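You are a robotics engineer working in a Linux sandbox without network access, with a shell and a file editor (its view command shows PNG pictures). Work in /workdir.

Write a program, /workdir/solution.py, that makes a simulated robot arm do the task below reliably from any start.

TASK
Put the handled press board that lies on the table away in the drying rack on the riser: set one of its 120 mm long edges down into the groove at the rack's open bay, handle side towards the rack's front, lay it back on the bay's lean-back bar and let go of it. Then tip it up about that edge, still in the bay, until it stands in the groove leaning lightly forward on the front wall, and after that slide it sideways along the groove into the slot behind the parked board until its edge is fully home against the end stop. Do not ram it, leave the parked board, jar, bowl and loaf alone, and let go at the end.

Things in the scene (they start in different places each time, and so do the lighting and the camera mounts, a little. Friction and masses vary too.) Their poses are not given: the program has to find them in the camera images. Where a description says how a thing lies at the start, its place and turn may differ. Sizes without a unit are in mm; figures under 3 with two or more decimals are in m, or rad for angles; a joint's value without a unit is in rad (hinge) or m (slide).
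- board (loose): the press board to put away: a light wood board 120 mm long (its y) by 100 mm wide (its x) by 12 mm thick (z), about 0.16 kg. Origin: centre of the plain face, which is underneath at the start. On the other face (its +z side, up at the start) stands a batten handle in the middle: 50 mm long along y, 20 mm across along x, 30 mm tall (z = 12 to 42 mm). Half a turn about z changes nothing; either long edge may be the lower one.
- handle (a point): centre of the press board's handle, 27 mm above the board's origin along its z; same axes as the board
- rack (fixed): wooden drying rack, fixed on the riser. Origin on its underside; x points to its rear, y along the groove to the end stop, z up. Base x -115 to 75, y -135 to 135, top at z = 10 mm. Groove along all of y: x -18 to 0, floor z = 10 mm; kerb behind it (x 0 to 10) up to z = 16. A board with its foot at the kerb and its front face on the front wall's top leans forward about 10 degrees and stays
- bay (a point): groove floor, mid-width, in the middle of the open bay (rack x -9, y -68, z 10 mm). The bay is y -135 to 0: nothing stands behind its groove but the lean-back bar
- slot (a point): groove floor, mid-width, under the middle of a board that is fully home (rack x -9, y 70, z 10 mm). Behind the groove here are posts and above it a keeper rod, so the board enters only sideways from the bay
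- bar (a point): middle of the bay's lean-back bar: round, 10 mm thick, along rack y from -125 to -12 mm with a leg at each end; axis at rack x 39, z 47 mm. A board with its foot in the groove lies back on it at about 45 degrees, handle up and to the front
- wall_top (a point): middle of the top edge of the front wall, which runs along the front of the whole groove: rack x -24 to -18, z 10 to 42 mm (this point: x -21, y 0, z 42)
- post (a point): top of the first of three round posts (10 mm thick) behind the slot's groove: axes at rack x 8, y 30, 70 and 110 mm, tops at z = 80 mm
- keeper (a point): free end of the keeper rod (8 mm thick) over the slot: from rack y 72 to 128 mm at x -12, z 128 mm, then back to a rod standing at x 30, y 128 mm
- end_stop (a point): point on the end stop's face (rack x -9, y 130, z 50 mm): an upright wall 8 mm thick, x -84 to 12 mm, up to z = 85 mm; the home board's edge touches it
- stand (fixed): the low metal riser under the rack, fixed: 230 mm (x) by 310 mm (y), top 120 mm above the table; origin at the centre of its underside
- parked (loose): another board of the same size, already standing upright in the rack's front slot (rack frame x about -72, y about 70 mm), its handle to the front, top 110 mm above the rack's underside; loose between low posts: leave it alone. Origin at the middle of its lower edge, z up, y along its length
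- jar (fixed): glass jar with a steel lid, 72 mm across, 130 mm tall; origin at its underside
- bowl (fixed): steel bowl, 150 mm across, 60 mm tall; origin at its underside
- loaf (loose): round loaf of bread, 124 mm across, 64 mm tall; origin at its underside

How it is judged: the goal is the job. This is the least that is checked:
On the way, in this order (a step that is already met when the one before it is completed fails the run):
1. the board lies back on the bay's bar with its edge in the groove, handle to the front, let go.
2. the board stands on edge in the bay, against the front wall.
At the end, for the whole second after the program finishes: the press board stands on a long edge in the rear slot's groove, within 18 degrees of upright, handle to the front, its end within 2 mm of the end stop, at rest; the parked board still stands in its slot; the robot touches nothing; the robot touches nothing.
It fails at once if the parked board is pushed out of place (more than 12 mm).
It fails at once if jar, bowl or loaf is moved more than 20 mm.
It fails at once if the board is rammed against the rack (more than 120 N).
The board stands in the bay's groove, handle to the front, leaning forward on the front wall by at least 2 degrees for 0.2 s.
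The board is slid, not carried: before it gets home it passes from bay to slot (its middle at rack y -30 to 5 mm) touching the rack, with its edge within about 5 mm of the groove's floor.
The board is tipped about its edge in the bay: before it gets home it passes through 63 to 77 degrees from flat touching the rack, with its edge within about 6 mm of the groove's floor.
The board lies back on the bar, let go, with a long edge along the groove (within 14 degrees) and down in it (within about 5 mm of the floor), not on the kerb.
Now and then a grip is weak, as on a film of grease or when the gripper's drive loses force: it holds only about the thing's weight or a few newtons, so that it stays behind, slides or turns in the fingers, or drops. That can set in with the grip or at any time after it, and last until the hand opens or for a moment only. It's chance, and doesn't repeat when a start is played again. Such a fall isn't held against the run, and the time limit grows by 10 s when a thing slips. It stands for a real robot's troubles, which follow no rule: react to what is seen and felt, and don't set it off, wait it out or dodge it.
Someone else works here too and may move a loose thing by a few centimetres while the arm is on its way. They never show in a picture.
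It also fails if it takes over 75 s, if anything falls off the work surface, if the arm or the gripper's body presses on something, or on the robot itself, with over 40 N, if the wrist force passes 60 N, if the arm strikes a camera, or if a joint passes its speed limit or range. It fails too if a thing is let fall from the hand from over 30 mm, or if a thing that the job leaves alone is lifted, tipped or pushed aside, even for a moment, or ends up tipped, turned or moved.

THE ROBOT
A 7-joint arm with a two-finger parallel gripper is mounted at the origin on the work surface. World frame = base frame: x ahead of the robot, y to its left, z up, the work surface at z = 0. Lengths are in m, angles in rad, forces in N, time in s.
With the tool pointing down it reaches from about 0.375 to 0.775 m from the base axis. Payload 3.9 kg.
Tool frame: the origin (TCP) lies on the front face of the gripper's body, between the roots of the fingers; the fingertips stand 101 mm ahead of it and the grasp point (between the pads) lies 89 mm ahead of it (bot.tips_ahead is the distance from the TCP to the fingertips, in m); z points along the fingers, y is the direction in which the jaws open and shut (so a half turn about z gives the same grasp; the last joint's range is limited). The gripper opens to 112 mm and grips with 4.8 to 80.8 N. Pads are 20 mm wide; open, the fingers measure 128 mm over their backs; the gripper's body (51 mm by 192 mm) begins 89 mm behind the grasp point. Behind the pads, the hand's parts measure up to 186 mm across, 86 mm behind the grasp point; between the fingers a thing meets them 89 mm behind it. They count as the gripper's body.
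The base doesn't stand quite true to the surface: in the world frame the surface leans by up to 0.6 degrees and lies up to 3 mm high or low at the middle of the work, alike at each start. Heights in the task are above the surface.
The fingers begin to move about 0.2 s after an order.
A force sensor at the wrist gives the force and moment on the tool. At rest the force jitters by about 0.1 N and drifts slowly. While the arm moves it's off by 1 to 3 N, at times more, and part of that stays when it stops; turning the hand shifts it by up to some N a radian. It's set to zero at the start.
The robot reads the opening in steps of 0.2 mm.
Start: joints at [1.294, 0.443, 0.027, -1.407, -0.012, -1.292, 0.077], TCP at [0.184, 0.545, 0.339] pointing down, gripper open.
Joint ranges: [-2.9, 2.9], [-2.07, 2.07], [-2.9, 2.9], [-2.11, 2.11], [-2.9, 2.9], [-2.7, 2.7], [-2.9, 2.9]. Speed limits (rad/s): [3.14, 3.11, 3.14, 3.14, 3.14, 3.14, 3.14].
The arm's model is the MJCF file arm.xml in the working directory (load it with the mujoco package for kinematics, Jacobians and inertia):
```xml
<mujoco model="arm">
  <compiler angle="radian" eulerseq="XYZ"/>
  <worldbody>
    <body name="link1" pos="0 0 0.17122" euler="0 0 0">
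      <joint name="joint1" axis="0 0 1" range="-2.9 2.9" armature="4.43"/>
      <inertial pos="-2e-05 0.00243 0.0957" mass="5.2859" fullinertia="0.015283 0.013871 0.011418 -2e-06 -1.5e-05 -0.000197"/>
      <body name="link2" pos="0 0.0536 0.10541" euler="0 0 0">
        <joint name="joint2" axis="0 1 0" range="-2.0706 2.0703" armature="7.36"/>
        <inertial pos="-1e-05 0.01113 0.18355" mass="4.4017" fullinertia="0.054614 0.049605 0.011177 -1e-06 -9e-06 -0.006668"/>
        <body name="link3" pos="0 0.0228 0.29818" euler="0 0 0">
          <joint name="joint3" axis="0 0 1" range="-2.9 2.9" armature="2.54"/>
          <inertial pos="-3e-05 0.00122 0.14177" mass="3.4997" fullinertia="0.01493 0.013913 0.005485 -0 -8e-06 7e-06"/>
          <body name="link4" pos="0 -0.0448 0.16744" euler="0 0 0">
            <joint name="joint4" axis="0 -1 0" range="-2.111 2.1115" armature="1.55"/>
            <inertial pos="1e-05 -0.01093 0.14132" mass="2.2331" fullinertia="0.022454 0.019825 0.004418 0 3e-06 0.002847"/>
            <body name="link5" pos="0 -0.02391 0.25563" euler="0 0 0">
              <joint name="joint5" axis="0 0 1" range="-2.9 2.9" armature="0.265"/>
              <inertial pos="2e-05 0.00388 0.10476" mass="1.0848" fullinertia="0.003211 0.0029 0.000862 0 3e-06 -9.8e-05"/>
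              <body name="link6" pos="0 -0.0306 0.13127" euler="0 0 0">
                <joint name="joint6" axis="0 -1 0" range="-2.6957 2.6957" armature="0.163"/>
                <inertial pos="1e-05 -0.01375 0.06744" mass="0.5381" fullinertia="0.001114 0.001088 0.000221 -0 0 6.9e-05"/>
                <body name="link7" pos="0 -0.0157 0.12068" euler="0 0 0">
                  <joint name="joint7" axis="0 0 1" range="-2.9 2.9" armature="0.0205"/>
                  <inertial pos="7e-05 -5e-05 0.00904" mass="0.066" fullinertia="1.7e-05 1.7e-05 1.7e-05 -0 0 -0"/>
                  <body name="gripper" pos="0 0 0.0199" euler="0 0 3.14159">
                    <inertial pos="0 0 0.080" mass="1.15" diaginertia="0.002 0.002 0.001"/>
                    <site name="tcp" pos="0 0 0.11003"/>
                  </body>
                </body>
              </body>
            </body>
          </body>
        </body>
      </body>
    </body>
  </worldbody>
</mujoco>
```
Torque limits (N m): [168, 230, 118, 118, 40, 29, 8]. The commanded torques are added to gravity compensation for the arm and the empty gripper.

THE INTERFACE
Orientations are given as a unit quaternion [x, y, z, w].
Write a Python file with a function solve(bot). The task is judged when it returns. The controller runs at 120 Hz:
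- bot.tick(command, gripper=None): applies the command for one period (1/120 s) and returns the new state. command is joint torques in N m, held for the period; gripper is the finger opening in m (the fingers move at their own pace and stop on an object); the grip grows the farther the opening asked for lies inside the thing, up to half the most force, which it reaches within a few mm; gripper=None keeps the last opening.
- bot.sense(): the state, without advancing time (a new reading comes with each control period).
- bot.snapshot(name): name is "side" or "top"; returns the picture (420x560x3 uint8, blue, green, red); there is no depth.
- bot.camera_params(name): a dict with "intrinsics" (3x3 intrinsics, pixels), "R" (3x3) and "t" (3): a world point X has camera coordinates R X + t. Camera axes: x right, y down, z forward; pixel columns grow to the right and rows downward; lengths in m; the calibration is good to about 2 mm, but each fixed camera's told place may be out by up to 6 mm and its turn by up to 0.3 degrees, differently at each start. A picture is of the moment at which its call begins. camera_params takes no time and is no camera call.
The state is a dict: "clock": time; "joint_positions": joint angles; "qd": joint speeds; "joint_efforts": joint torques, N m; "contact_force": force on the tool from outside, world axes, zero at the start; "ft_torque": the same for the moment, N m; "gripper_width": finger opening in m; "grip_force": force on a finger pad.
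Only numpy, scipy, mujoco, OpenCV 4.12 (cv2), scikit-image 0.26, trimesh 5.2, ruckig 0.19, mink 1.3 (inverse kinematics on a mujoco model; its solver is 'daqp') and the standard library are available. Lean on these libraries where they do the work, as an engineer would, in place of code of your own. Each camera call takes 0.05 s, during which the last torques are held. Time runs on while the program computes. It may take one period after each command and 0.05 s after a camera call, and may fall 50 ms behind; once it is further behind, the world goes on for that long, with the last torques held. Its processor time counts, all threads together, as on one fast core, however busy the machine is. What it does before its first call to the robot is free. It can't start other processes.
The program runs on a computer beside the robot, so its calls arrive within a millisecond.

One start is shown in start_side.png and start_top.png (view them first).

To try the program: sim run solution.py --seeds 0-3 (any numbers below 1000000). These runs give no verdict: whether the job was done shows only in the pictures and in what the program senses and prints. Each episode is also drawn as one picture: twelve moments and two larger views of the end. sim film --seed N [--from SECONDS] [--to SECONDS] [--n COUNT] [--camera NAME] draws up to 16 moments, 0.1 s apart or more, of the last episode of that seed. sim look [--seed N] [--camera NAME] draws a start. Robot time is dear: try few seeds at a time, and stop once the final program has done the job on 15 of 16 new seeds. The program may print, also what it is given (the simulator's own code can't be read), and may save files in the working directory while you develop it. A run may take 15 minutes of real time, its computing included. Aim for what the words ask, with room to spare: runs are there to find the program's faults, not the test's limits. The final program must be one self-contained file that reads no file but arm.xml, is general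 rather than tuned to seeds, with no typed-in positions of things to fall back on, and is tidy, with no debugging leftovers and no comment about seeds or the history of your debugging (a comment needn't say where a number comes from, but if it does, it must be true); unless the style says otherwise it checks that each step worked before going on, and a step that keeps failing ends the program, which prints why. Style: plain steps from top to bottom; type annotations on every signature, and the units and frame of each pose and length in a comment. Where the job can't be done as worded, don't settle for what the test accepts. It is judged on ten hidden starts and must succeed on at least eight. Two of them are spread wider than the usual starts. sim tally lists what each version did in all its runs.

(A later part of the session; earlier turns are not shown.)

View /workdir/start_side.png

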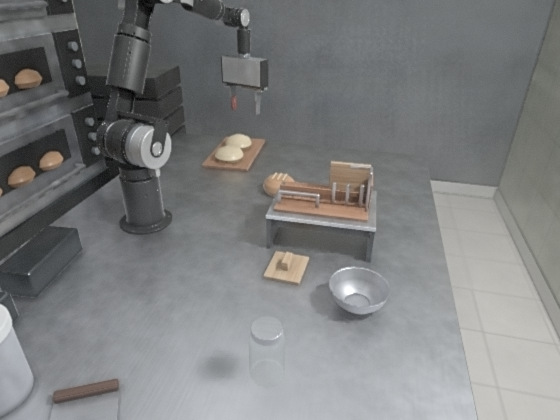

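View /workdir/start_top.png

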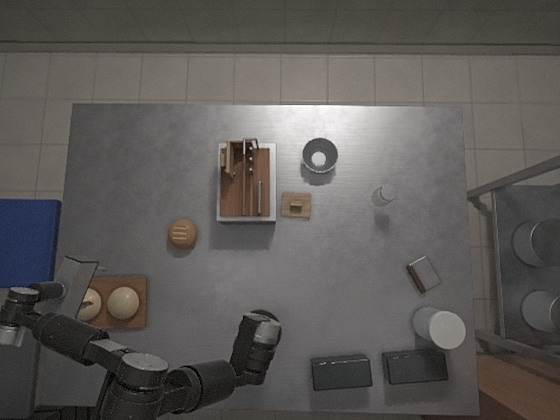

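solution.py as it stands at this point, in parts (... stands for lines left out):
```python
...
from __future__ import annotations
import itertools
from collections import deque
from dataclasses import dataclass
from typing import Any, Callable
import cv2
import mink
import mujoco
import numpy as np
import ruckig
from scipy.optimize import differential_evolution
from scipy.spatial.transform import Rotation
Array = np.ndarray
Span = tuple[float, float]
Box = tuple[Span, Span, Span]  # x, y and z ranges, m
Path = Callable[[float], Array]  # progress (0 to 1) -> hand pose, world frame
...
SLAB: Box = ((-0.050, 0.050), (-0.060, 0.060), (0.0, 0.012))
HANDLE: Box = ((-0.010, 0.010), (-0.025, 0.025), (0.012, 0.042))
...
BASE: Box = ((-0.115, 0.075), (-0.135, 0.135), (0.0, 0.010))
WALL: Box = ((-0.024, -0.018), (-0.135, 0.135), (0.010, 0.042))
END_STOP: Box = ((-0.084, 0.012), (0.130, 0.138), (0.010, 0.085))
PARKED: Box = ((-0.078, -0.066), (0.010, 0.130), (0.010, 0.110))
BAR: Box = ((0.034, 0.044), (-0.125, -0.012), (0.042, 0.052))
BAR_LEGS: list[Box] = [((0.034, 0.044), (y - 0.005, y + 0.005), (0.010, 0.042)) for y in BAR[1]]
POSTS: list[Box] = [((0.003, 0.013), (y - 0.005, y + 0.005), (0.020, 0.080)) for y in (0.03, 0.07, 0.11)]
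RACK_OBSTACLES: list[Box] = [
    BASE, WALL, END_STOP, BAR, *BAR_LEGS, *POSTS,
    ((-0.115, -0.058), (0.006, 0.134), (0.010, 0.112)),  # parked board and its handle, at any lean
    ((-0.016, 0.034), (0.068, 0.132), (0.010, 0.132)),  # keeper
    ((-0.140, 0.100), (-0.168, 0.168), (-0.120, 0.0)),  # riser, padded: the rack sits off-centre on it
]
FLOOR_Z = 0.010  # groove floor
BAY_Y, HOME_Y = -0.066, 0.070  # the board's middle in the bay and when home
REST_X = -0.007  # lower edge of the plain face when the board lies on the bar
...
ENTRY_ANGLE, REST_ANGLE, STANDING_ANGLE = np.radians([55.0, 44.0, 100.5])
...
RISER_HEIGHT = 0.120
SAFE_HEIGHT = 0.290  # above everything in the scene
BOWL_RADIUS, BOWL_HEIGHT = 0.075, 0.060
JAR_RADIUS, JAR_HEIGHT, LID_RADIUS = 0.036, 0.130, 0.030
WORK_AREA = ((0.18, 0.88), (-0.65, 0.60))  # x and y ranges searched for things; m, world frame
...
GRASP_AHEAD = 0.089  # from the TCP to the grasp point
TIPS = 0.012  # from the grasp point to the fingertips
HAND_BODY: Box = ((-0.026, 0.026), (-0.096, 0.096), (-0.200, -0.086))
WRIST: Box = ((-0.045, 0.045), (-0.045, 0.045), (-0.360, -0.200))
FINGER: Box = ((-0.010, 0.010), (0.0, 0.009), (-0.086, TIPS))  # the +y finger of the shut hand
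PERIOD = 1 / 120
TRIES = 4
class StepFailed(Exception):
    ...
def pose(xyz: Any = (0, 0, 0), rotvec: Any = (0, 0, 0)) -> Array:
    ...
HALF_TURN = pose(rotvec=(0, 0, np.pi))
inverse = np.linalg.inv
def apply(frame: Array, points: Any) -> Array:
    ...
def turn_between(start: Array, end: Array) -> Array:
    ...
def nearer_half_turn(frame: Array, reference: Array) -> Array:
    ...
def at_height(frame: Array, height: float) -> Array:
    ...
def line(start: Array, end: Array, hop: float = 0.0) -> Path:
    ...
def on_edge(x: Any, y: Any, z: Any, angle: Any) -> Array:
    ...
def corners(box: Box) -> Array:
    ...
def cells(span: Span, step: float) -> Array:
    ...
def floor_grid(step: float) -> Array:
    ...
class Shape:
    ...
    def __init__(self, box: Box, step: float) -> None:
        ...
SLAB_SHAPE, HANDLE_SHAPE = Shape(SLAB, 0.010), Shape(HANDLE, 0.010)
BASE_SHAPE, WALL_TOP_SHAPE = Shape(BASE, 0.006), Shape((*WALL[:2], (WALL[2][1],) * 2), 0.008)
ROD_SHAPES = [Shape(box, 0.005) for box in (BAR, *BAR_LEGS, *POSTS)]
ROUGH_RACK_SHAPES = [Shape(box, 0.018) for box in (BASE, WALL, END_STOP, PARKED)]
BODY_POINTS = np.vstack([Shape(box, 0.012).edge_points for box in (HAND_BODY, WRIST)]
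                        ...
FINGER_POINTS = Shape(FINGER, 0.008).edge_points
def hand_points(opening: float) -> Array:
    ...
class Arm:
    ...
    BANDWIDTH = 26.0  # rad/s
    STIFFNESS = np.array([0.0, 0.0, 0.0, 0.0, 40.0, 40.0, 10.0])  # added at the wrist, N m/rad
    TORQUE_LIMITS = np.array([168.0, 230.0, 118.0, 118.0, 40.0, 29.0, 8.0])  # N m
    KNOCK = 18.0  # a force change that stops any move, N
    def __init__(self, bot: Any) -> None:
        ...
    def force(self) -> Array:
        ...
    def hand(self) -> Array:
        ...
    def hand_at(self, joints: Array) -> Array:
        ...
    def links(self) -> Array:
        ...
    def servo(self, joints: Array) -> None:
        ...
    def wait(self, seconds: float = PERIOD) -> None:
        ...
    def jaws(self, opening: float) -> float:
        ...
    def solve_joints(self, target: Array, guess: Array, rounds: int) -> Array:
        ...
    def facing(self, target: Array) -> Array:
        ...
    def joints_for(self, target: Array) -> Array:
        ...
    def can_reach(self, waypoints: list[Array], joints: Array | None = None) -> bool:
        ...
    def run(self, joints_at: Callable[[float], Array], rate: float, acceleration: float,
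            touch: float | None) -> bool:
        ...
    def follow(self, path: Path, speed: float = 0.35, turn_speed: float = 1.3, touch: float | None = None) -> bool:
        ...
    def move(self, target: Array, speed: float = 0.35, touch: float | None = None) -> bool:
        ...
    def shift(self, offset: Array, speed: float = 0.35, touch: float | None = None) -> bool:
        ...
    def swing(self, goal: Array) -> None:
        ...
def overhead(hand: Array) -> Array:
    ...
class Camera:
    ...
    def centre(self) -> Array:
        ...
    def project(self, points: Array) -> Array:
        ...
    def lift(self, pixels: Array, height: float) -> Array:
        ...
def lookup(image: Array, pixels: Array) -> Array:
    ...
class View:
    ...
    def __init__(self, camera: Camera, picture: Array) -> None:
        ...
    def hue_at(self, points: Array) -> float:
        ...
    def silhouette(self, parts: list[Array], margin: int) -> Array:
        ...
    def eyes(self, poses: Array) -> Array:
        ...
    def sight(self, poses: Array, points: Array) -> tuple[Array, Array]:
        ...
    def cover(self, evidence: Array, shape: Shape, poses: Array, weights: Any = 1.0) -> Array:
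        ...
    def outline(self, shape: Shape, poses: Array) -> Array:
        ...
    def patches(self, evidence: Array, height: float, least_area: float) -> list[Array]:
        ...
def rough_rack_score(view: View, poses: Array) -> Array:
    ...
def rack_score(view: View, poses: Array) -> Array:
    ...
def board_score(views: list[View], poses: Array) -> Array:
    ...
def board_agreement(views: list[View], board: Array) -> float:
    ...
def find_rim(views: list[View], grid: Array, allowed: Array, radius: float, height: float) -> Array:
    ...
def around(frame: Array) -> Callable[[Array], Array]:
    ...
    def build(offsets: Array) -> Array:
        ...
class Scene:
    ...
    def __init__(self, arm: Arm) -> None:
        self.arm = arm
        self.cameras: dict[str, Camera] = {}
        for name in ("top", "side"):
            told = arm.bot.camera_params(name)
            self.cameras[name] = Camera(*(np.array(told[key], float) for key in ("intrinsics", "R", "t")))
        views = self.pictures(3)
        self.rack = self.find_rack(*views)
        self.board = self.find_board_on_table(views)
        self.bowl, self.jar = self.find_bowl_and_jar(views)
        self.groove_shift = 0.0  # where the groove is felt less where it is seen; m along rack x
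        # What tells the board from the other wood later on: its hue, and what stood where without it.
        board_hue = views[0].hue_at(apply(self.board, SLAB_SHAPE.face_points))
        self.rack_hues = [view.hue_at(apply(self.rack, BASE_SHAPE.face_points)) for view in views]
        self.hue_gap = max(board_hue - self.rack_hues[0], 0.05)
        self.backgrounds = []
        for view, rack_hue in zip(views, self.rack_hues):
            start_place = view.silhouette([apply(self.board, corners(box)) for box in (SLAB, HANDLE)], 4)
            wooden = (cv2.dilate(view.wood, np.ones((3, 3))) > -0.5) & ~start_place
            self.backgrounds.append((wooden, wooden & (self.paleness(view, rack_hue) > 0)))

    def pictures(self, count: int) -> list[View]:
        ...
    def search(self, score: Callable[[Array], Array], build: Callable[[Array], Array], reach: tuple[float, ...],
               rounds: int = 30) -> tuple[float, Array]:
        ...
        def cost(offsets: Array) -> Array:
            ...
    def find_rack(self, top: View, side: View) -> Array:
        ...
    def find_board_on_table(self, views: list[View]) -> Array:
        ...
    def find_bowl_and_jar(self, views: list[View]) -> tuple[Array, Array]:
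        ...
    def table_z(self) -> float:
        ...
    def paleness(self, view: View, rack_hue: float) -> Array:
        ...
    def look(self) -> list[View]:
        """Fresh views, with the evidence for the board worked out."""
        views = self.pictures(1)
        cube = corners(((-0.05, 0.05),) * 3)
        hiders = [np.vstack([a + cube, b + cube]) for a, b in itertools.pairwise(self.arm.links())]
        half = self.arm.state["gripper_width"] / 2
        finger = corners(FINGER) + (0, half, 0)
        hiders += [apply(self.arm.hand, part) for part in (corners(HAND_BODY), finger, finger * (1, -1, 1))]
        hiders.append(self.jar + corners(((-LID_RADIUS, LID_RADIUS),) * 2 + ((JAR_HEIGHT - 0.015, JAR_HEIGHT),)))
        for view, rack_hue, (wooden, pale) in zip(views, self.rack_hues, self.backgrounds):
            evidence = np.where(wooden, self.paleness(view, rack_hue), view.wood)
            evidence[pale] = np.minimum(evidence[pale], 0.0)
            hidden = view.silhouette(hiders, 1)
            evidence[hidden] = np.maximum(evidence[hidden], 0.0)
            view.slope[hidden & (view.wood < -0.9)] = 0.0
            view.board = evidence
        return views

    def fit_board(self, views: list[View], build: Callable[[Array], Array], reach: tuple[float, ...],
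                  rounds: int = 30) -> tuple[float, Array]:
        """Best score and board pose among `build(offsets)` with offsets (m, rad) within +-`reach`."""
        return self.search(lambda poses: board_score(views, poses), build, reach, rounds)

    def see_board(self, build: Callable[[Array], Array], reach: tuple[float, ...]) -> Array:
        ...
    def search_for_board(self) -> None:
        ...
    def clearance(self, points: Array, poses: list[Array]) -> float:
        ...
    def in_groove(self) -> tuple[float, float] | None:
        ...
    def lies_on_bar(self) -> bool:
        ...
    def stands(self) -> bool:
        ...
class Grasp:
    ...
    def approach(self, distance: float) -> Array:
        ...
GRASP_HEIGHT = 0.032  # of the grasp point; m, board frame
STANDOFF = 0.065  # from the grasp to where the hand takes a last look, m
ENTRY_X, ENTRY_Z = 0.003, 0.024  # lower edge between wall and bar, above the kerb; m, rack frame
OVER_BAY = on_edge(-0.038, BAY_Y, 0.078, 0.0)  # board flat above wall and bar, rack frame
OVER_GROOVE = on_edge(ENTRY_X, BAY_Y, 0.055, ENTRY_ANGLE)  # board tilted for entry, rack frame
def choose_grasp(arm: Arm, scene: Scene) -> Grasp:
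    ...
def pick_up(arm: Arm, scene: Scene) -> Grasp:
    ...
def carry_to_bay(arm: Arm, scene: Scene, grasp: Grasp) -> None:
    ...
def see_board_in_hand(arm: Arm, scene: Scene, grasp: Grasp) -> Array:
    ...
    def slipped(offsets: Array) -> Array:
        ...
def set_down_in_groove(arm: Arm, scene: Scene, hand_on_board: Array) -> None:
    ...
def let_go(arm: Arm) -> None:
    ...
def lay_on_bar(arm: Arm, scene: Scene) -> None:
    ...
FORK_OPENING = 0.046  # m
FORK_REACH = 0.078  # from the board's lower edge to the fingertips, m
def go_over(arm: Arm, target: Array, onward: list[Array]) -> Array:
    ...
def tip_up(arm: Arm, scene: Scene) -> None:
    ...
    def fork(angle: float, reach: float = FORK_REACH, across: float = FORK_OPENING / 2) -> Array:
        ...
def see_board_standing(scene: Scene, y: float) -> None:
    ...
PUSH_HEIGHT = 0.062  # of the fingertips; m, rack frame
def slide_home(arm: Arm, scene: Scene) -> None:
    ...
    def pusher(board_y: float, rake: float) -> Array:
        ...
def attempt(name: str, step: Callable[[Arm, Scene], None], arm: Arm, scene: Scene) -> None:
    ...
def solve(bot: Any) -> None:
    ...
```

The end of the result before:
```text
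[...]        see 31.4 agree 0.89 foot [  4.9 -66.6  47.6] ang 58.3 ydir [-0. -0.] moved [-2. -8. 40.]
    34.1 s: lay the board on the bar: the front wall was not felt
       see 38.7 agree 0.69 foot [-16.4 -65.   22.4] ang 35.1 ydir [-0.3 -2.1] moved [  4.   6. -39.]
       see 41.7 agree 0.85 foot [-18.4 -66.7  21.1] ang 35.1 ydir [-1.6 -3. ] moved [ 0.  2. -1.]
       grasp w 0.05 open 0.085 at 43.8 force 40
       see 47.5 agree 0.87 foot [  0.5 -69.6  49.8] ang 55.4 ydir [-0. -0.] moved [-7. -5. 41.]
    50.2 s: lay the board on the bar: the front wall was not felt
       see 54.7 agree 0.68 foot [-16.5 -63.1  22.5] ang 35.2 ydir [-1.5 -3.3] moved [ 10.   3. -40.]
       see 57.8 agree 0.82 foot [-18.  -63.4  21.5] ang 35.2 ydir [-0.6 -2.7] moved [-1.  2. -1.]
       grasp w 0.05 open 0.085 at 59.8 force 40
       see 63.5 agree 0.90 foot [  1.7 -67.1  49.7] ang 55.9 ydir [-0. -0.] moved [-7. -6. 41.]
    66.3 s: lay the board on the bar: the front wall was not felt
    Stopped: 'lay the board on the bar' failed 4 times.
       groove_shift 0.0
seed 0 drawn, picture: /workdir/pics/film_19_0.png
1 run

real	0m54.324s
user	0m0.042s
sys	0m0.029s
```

```bash
cd /workdir; python3 -c "import matplotlib" ; cat > plot.py <<'E'
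import sys,pickle,numpy as np,cv2,mujoco
import solution as S
L=pickle.load(open(f'data/r{sys.argv[1]}.pkl','rb'));T=L['t'];t0,t1=float(sys.argv[2]),float(sys.argv[3])
m=mujoco.MjModel.from_xml_path('arm.xml');d=mujoco.MjData(m)
def fk(q): d.qpos=q;mujoco.mj_kinematics(m,d);return d.site_xpos[0]+.089*d.site_xmat[0].reshape(3,3)[:,2]
T=T[(T[:,0]>t0)&(T[:,0]<t1)];R=L['rack'][:3,:3]
pr=np.array([fk(q) for q in T[:,1:8]]);pa=np.array([fk(q) for q in T[:,8:15]])
P=[('force rack N',T[:,22:25]@R),('moment',T[:,25:28]@R),('err mm',(pa-pr)@R*1e3),('pos mm',(pa-pa[0])@R*1e3),('q err mrad',(T[:,8:15]-T[:,1:8])*1e3),('tau',T[:,15:22]),('width,grip',T[:,28:30]*[1e3,1])]
W,H=1700,230;im=np.full((H*len(P),W,3),255,np.uint8);C=[(0,0,255),(0,160,0),(255,0,0),(0,160,200),(200,0,200),(200,200,0),(0,0,0)]
for i,(n,Y) in enumerate(P):
    lo,hi=Y.min()-1e-6,Y.max();X=lambda t:(t-t0)/(t1-t0)*W;V=lambda y:i*H+H-10-(y-lo)/(hi-lo)*(H-30)
    for k in range(int(t0)+1,int(t1)+1): cv2.line(im,(int(X(k)),i*H),(int(X(k)),i*H+H),(220,220,220));cv2.putText(im,str(k),(int(X(k)),i*H+H-2),0,.4,(0,0,0))
    if lo<0<hi: cv2.line(im,(0,int(V(0))),(W,int(V(0))),(180,180,180))
    for j in range(Y.shape[1]): cv2.polylines(im,[np.c_[X(T[:,0]),V(Y[:,j])].astype(np.int32)],False,C[j])
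    cv2.putText(im,f'{n} [{lo:.2f},{hi:.2f}]',(5,i*H+16),0,.6,(0,0,0))
cv2.imwrite('plot.png',im)
dt=np.diff(L['t'][:,0]);print([(round(a,1),round(b,2)) for a,b in zip(L['t'][:-1,0][dt>.01].tolist(),dt[dt>.01].tolist())])
E
cat > seen.py <<'E'
import sys,pickle,numpy as np,cv2
import solution as S
def draw(im,cam,T,boxes,col,f=4):
    for b in boxes:
        c=S.corners(b);p=(cam.project(S.apply(T,c))+.5)*f-.5
        for q in p: cv2.circle(im,tuple((q*16).astype(int)),24,col,-1,cv2.LINE_AA,4)
rows=[]
for a in sys.argv[1:]:
  s,_,idx=a.partition(':');L=pickle.load(open(f'data/r{s}.pkl','rb'))
  for i,e in enumerate(L['see']):
    if idx and str(i) not in idx.split(',') or 'pose' not in e: continue
    r=[]
    for c,p,ev in zip(L['cams'],e['pics'],e['ev']):
        cam=S.Camera(*c);u,v=cam.project(e['pose'][:3,3])*4
        for k,im in enumerate((p,cv2.cvtColor((ev.astype(np.float32)*127+127).astype(np.uint8),cv2.COLOR_GRAY2BGR))):
            im=cv2.resize(im,None,fx=4,fy=4,interpolation=cv2.INTER_CUBIC);draw(im,cam,e['pose'],[S.SLAB,S.HANDLE],(0,255,0) if k==0 else (0,0,255))
            r.append(cv2.getRectSubPix(im,(400,300),(float(u),float(v))))
    r=np.hstack(r);cv2.putText(r,f"{s}:{i} t={e['t']:.1f}",(5,20),0,.7,(0,255,255),2);rows.append(r)
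cv2.imwrite('seen.png',np.vstack(rows))
E
python3 plot.py 0 0 20; python3 seen.py 0:0,1,2,3,4,5
```

View /workdir/plot.png

View /workdir/seen.png

View /workdir/pics/film_19_0.png

```text
[(0.1, 0.06), (0.1, 0.06), (0.2, 0.06), (0.3, 0.06), (0.5, 0.06), (0.6, 0.06), (5.9, 0.06), (6.0, 0.06), (12.8, 0.06), (12.9, 0.06), (18.2, 0.06), (18.3, 0.06), (21.0, 0.06), (21.1, 0.06), (25.3, 0.06), (25.4, 0.06), (31.0, 0.06), (31.1, 0.06), (37.1, 0.06), (37.2, 0.06), (41.3, 0.06), (41.4, 0.06), (47.0, 0.06), (47.1, 0.06), (53.1, 0.06), (53.2, 0.06), (57.4, 0.06), (57.5, 0.06), (63.1, 0.06), (63.2, 0.06)]
Traceback (most recent call last):
  File "<string>", line 1, in <module>
    import matplotlib
ModuleNotFoundError: No module named 'matplotlib'
```

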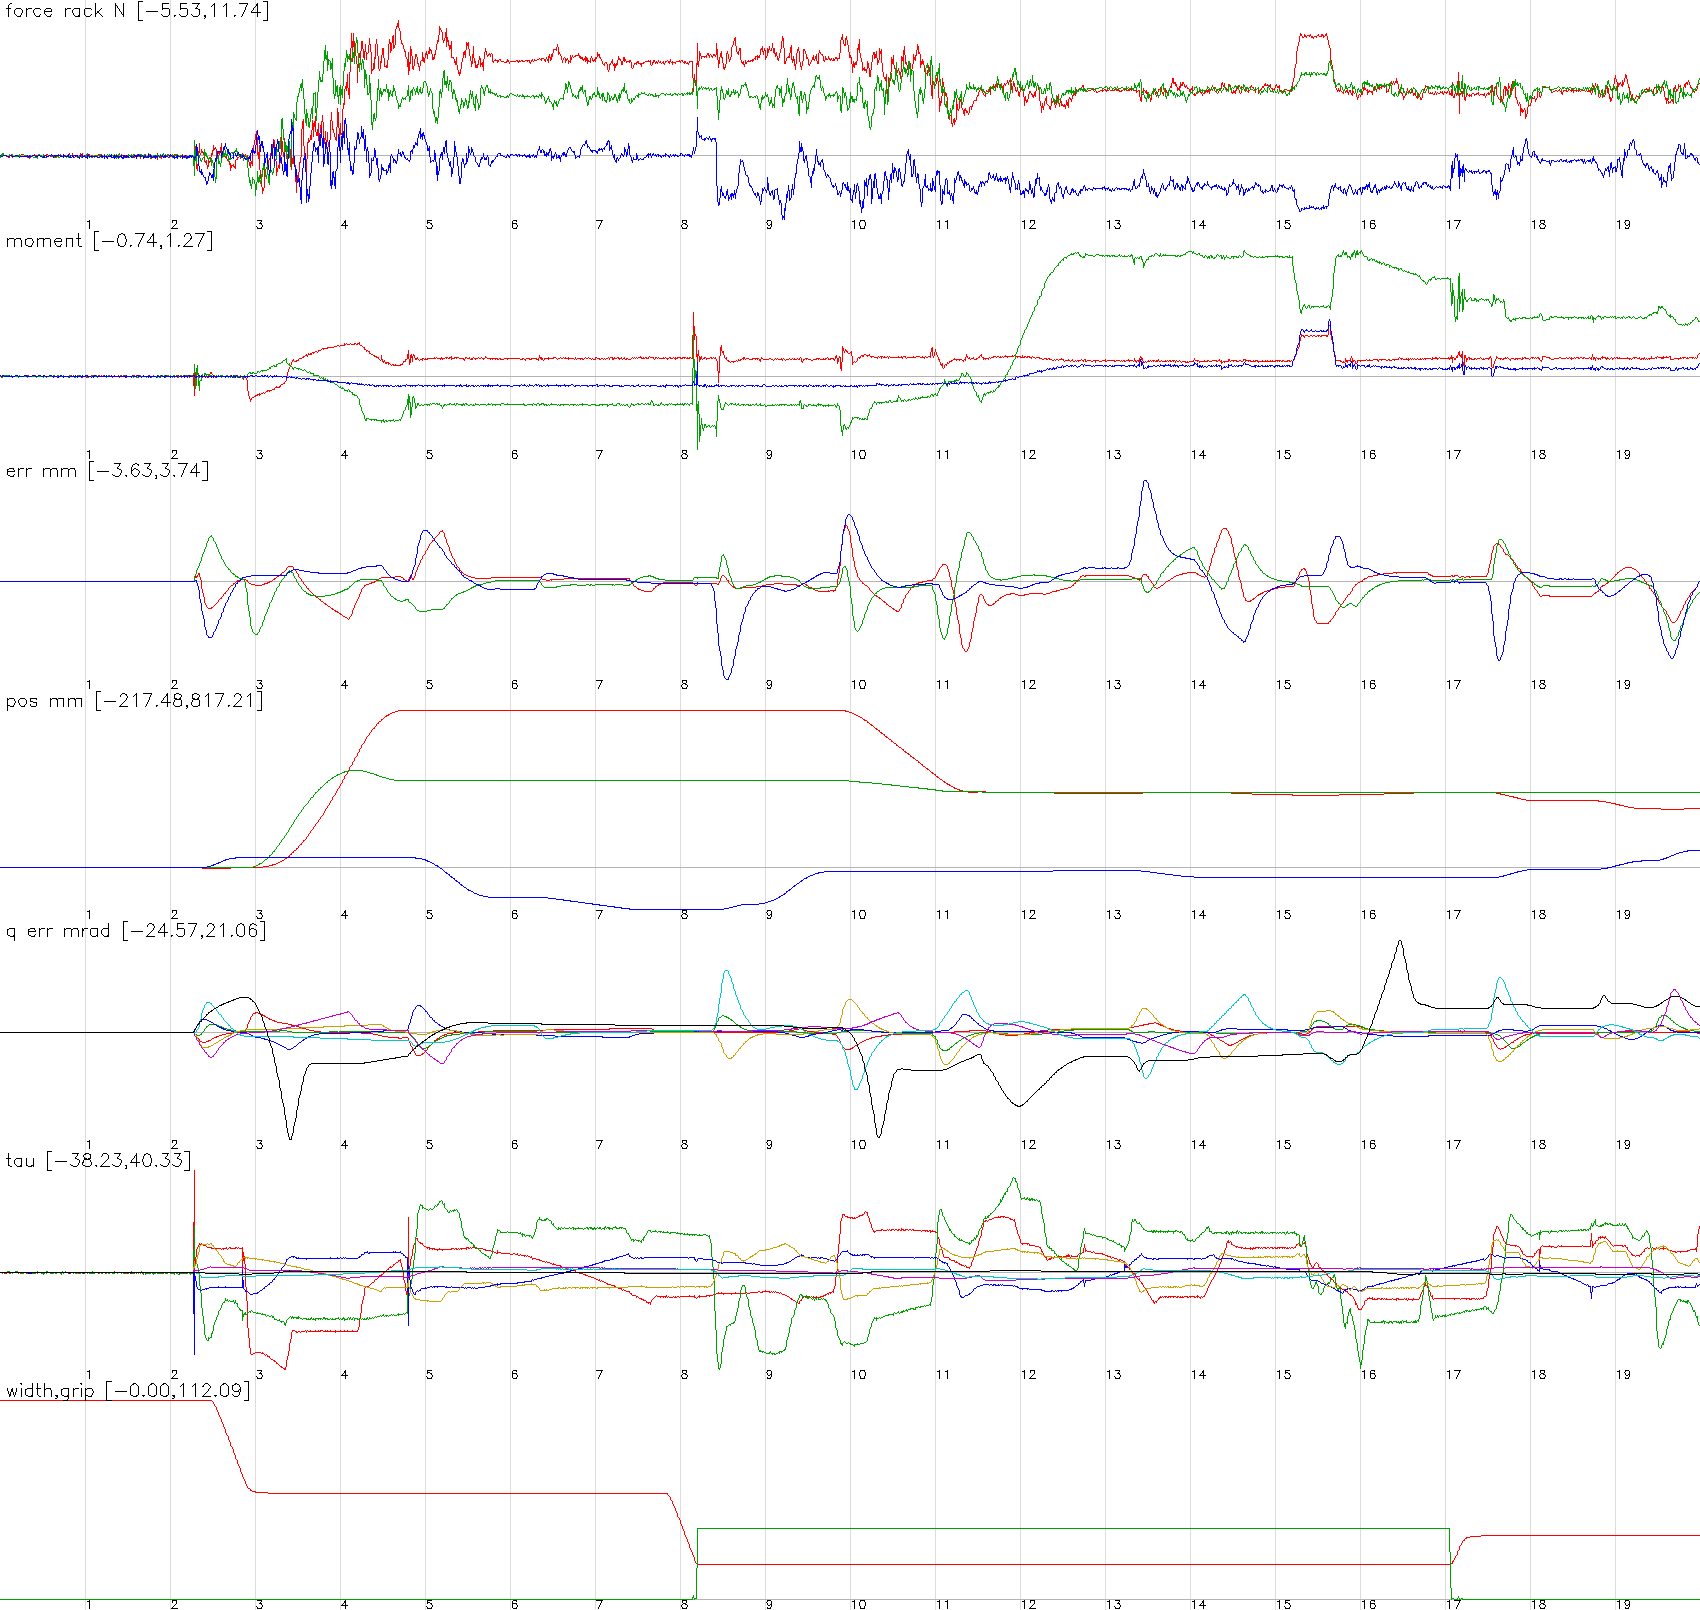

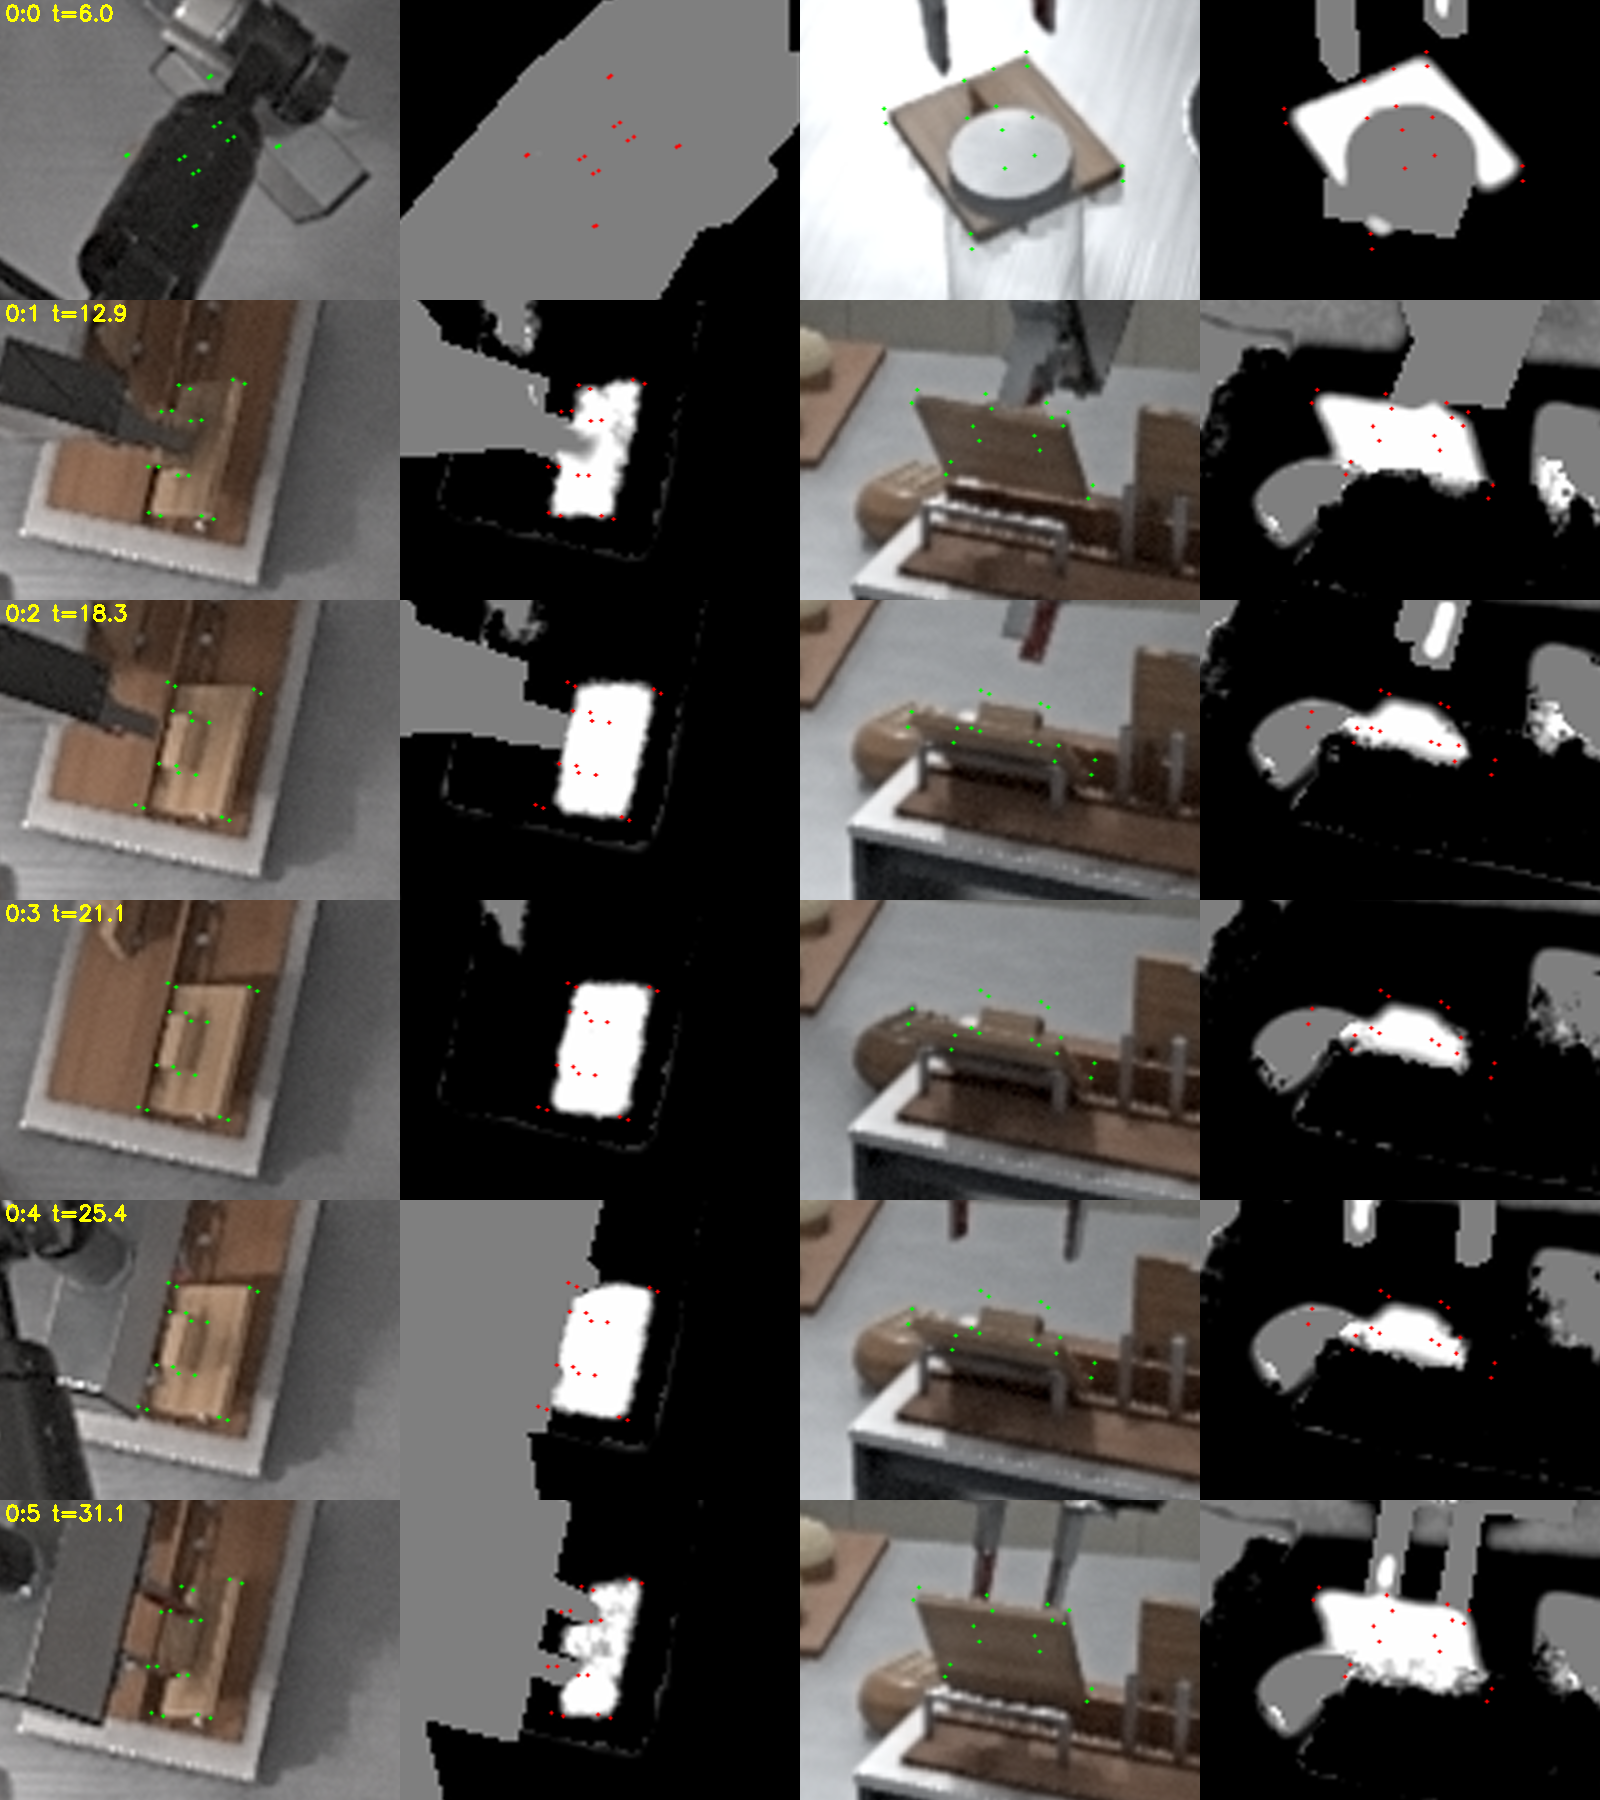

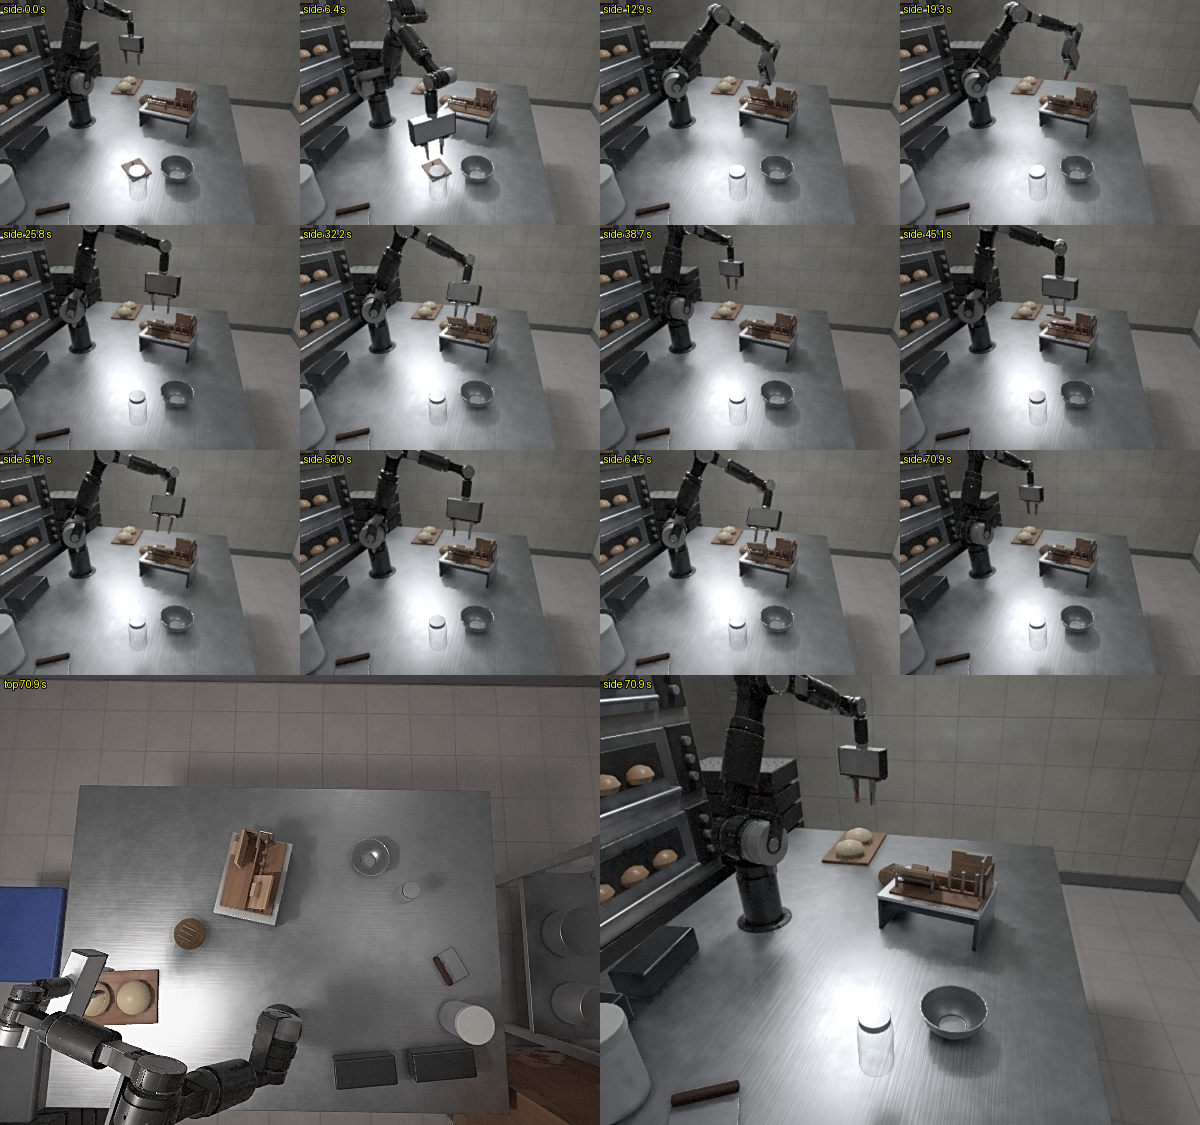

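```bash
cd /workdir; cat > fric.py <<'E'
import sys,pickle,numpy as np,mujoco
from scipy.signal import savgol_filter as sg
m=mujoco.MjModel.from_xml_path('arm.xml');d=mujoco.MjData(m)
for s in sys.argv[1:]:
  T=pickle.load(open(f'data/r{s}.pkl','rb'))['t'];q=T[:,8:15];v=sg(q,15,3,1,1/120,axis=0);a=sg(q,15,3,2,1/120,axis=0);tau=sg(T[:,15:22],15,1,axis=0)
  r=[];G=[]
  for i in range(len(q)):
    d.qpos=q[i];d.qvel=0;d.qacc=0;mujoco.mj_inverse(m,d);g=d.qfrc_inverse.copy();d.qvel=v[i];d.qacc=a[i];mujoco.mj_inverse(m,d);r.append(tau[i]-d.qfrc_inverse+g);G.append(g)
  r=np.array(r);G=np.array(G)
  for j in range(7):
    k=np.abs(v[:,j])>.01;A=np.c_[np.sign(v[k,j]),v[k,j],np.sign(v[k,j])*(np.abs(G[k,j])-np.abs(G[k,j]).mean()),np.ones(k.sum())];x=np.linalg.lstsq(A,r[k,j],rcond=None)[0]
    print(j,x.round(3),np.std(A@x-r[k,j]).round(2),np.abs(G[k,j]).mean().round(1),[np.median((r[:,j]*np.sign(v[:,j]))[(np.abs(v[:,j])>lo)&(np.abs(v[:,j])<hi)]).round(2).item() for lo,hi in((.002,.006),(.006,.02),(.02,.06),(.06,.2),(.2,.5))])
E
python3 fric.py 0
python3 - <<'E'
s=open('solution.py').read()
s=s.replace('''        self.backgrounds = []
        for view, rack_hue in zip(views, self.rack_hues):
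            start_place = view.silhouette([apply(self.board, corners(box)) for box in (SLAB, HANDLE)], 4)
            wooden = (cv2.dilate(view.wood, np.ones((3, 3))) > -0.5) & ~start_place
            self.backgrounds.append((wooden, wooden & (self.paleness(view, rack_hue) > 0)))
''','''        self.backgrounds = views
        for view in views:
            start_place = view.silhouette([apply(self.board, corners(box)) for box in (SLAB, HANDLE)], 4)
            view.wood[start_place], view.slope[start_place] = -1.0, 0.0
''')
a=s.index("        for view, rack_hue, (wooden, pale) in zip(");b=s.index("    def fit_board(")
s=s[:a]+'''        hiders += [apply(self.rack, corners(box)) for box in (BAR, *BAR_LEGS, *POSTS)]
        for view, before, rack_hue in zip(views, self.backgrounds, self.rack_hues):
            # Before other wood only the hue marks the board, and in deep shade not even that.
            pale = self.paleness(view, rack_hue)
            changed = np.clip(cv2.blur(np.abs(view.light - before.light), (3, 3)) / 0.06 - 0.7, 0.0, 1.0)
            on_wood = np.where(self.paleness(before, rack_hue) > -0.3, np.minimum(pale, 0.5 * changed), pale)
            on_wood = np.maximum(on_wood, np.minimum(view.wood, 0.85 * changed - 1.0))
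            view.board = np.where(cv2.dilate(before.wood, np.ones((3, 3))) > -0.5, on_wood, view.wood)
            hidden = view.silhouette(hiders, 1)
            view.board[hidden] = np.maximum(np.where(view.hue > rack_hue / 2, view.board, 0.0)[hidden], 0.0)
            # Edges that were there from the start, and the robot's own, say nothing about the board.
            old = np.clip(2.0 * cv2.transform(view.slope * before.slope, np.ones((1, 2))), 0.0, 1.0)
            view.slope *= np.where(hidden & (view.wood < -0.9), 0.0, 1.0 - old)[..., None]
            self.arm.wait(0.02)
        return views

'''+s[b:]
open('solution.py','w').write(s)
E
cat > replay.py <<'E'
import sys,pickle,numpy as np,cv2,time
import solution as S
from solution import *
class Bot:
    def __init__(s,L): s.L=L;s.q=[p[2] for p in L['shots'][:6]]
    def sense(s): return dict(clock=0,joint_positions=np.array([1.294,0.443,0.027,-1.407,-0.012,-1.292,0.077]),gripper_width=.112,contact_force=np.zeros(3))
    def snapshot(s,n): return s.q.pop(0)
    def camera_params(s,n): return s.L['told'][n]
Arm.wait=lambda s,t=0:None
def scene(k):
    L=pickle.load(open(f'data/r{k}.pkl','rb'));a=Arm(Bot(L));return L,a,Scene(a)
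def at(L,a,i):
    e=L['see'][i];a.joints=e['q'];a.state['gripper_width']=e['w'];a.bot.q=list(e['pics'])*3;return e
def desc(sc,b):
    l=nearer_half_turn(inverse(sc.rack)@b,on_edge(0.,0.,0.,1.2))
    return f"foot {(1e3*apply(l,(-.05,0,0))).round(1)} ang {np.degrees(np.arctan2(l[2,0],l[0,0])):.1f} ydir {np.degrees(l[[0,2],1]).round(1)}"
if __name__=='__main__':
  for arg in sys.argv[1:]:
    k,_,idx=arg.partition(':');L,a,sc=scene(k)
    for i in map(int,idx.split(',')):
        e=at(L,a,i);t=time.time();v=sc.look();t=time.time()-t
        s,b=sc.fit_board(v,around(e['pose']),(0.02, 0.03, 0.3, 0.02, 0.3, 0.3),48)
        print(k,i,round(t,3),round(s),round(board_agreement(v,b),2),desc(sc,b));e['pose']=b;e['ev']=[x.board for x in v]
    pickle.dump(L,open(f'data/rx{k}.pkl','wb'))
E
OMP_NUM_THREADS=1 python3 replay.py 0:0,1,2,3,4,5; python3 seen.py x0:0,1,2,3,4,5
```

View /workdir/seen.png

```text
0 [ 9.461 10.066  0.     0.043] 1.14 0.0 [9.68, 9.8, 10.01, 10.58, 13.26]
1 [15.771 14.553  0.048 -0.579] 0.93 32.4 [15.7, 15.23, 16.37, 17.58, 20.14]
2 [5.76  5.105 0.228 0.11 ] 1.11 1.6 [5.89, 5.98, 6.09, 6.4, 4.19]
3 [6.001 4.694 0.067 0.351] 0.43 12.0 [5.52, 5.85, 6.4, 6.47, 7.49]
4 [ 1.913  0.842  0.077 -0.067] 0.21 1.1 [1.9, 1.9, 1.95, 2.01, 2.21]
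5 [ 1.364  0.89   0.054 -0.093] 0.18 0.6 [1.23, 1.45, 1.39, 1.44, 1.67]
6 [4.9500e-01 3.6500e-01 8.1172e+01 1.0000e-03] 0.05 0.0 [0.5, 0.51, 0.52, 0.54, 0.6]
0 0 0.019 846 0.93 foot [ 374.6   12.4 -139.7] ang 0.5 ydir [32.5  1.2]
0 1 0.019 1303 0.94 foot [  1.  -66.   54.3] ang 55.5 ydir [-0.4 -1.9]
0 2 0.02 1166 0.93 foot [-13.2 -65.2   7.9] ang 38.9 ydir [ 1.9 -2.8]
0 3 0.019 1159 0.93 foot [-15.3 -66.8   7.2] ang 38.0 ydir [-0.9 -3. ]
0 4 0.019 1197 0.95 foot [-14.1 -66.    7.4] ang 38.5 ydir [ 0.8 -3.7]
0 5 0.02 1314 0.95 foot [  5.5 -69.3  47.6] ang 58.3 ydir [-2.5 -1.3]
```

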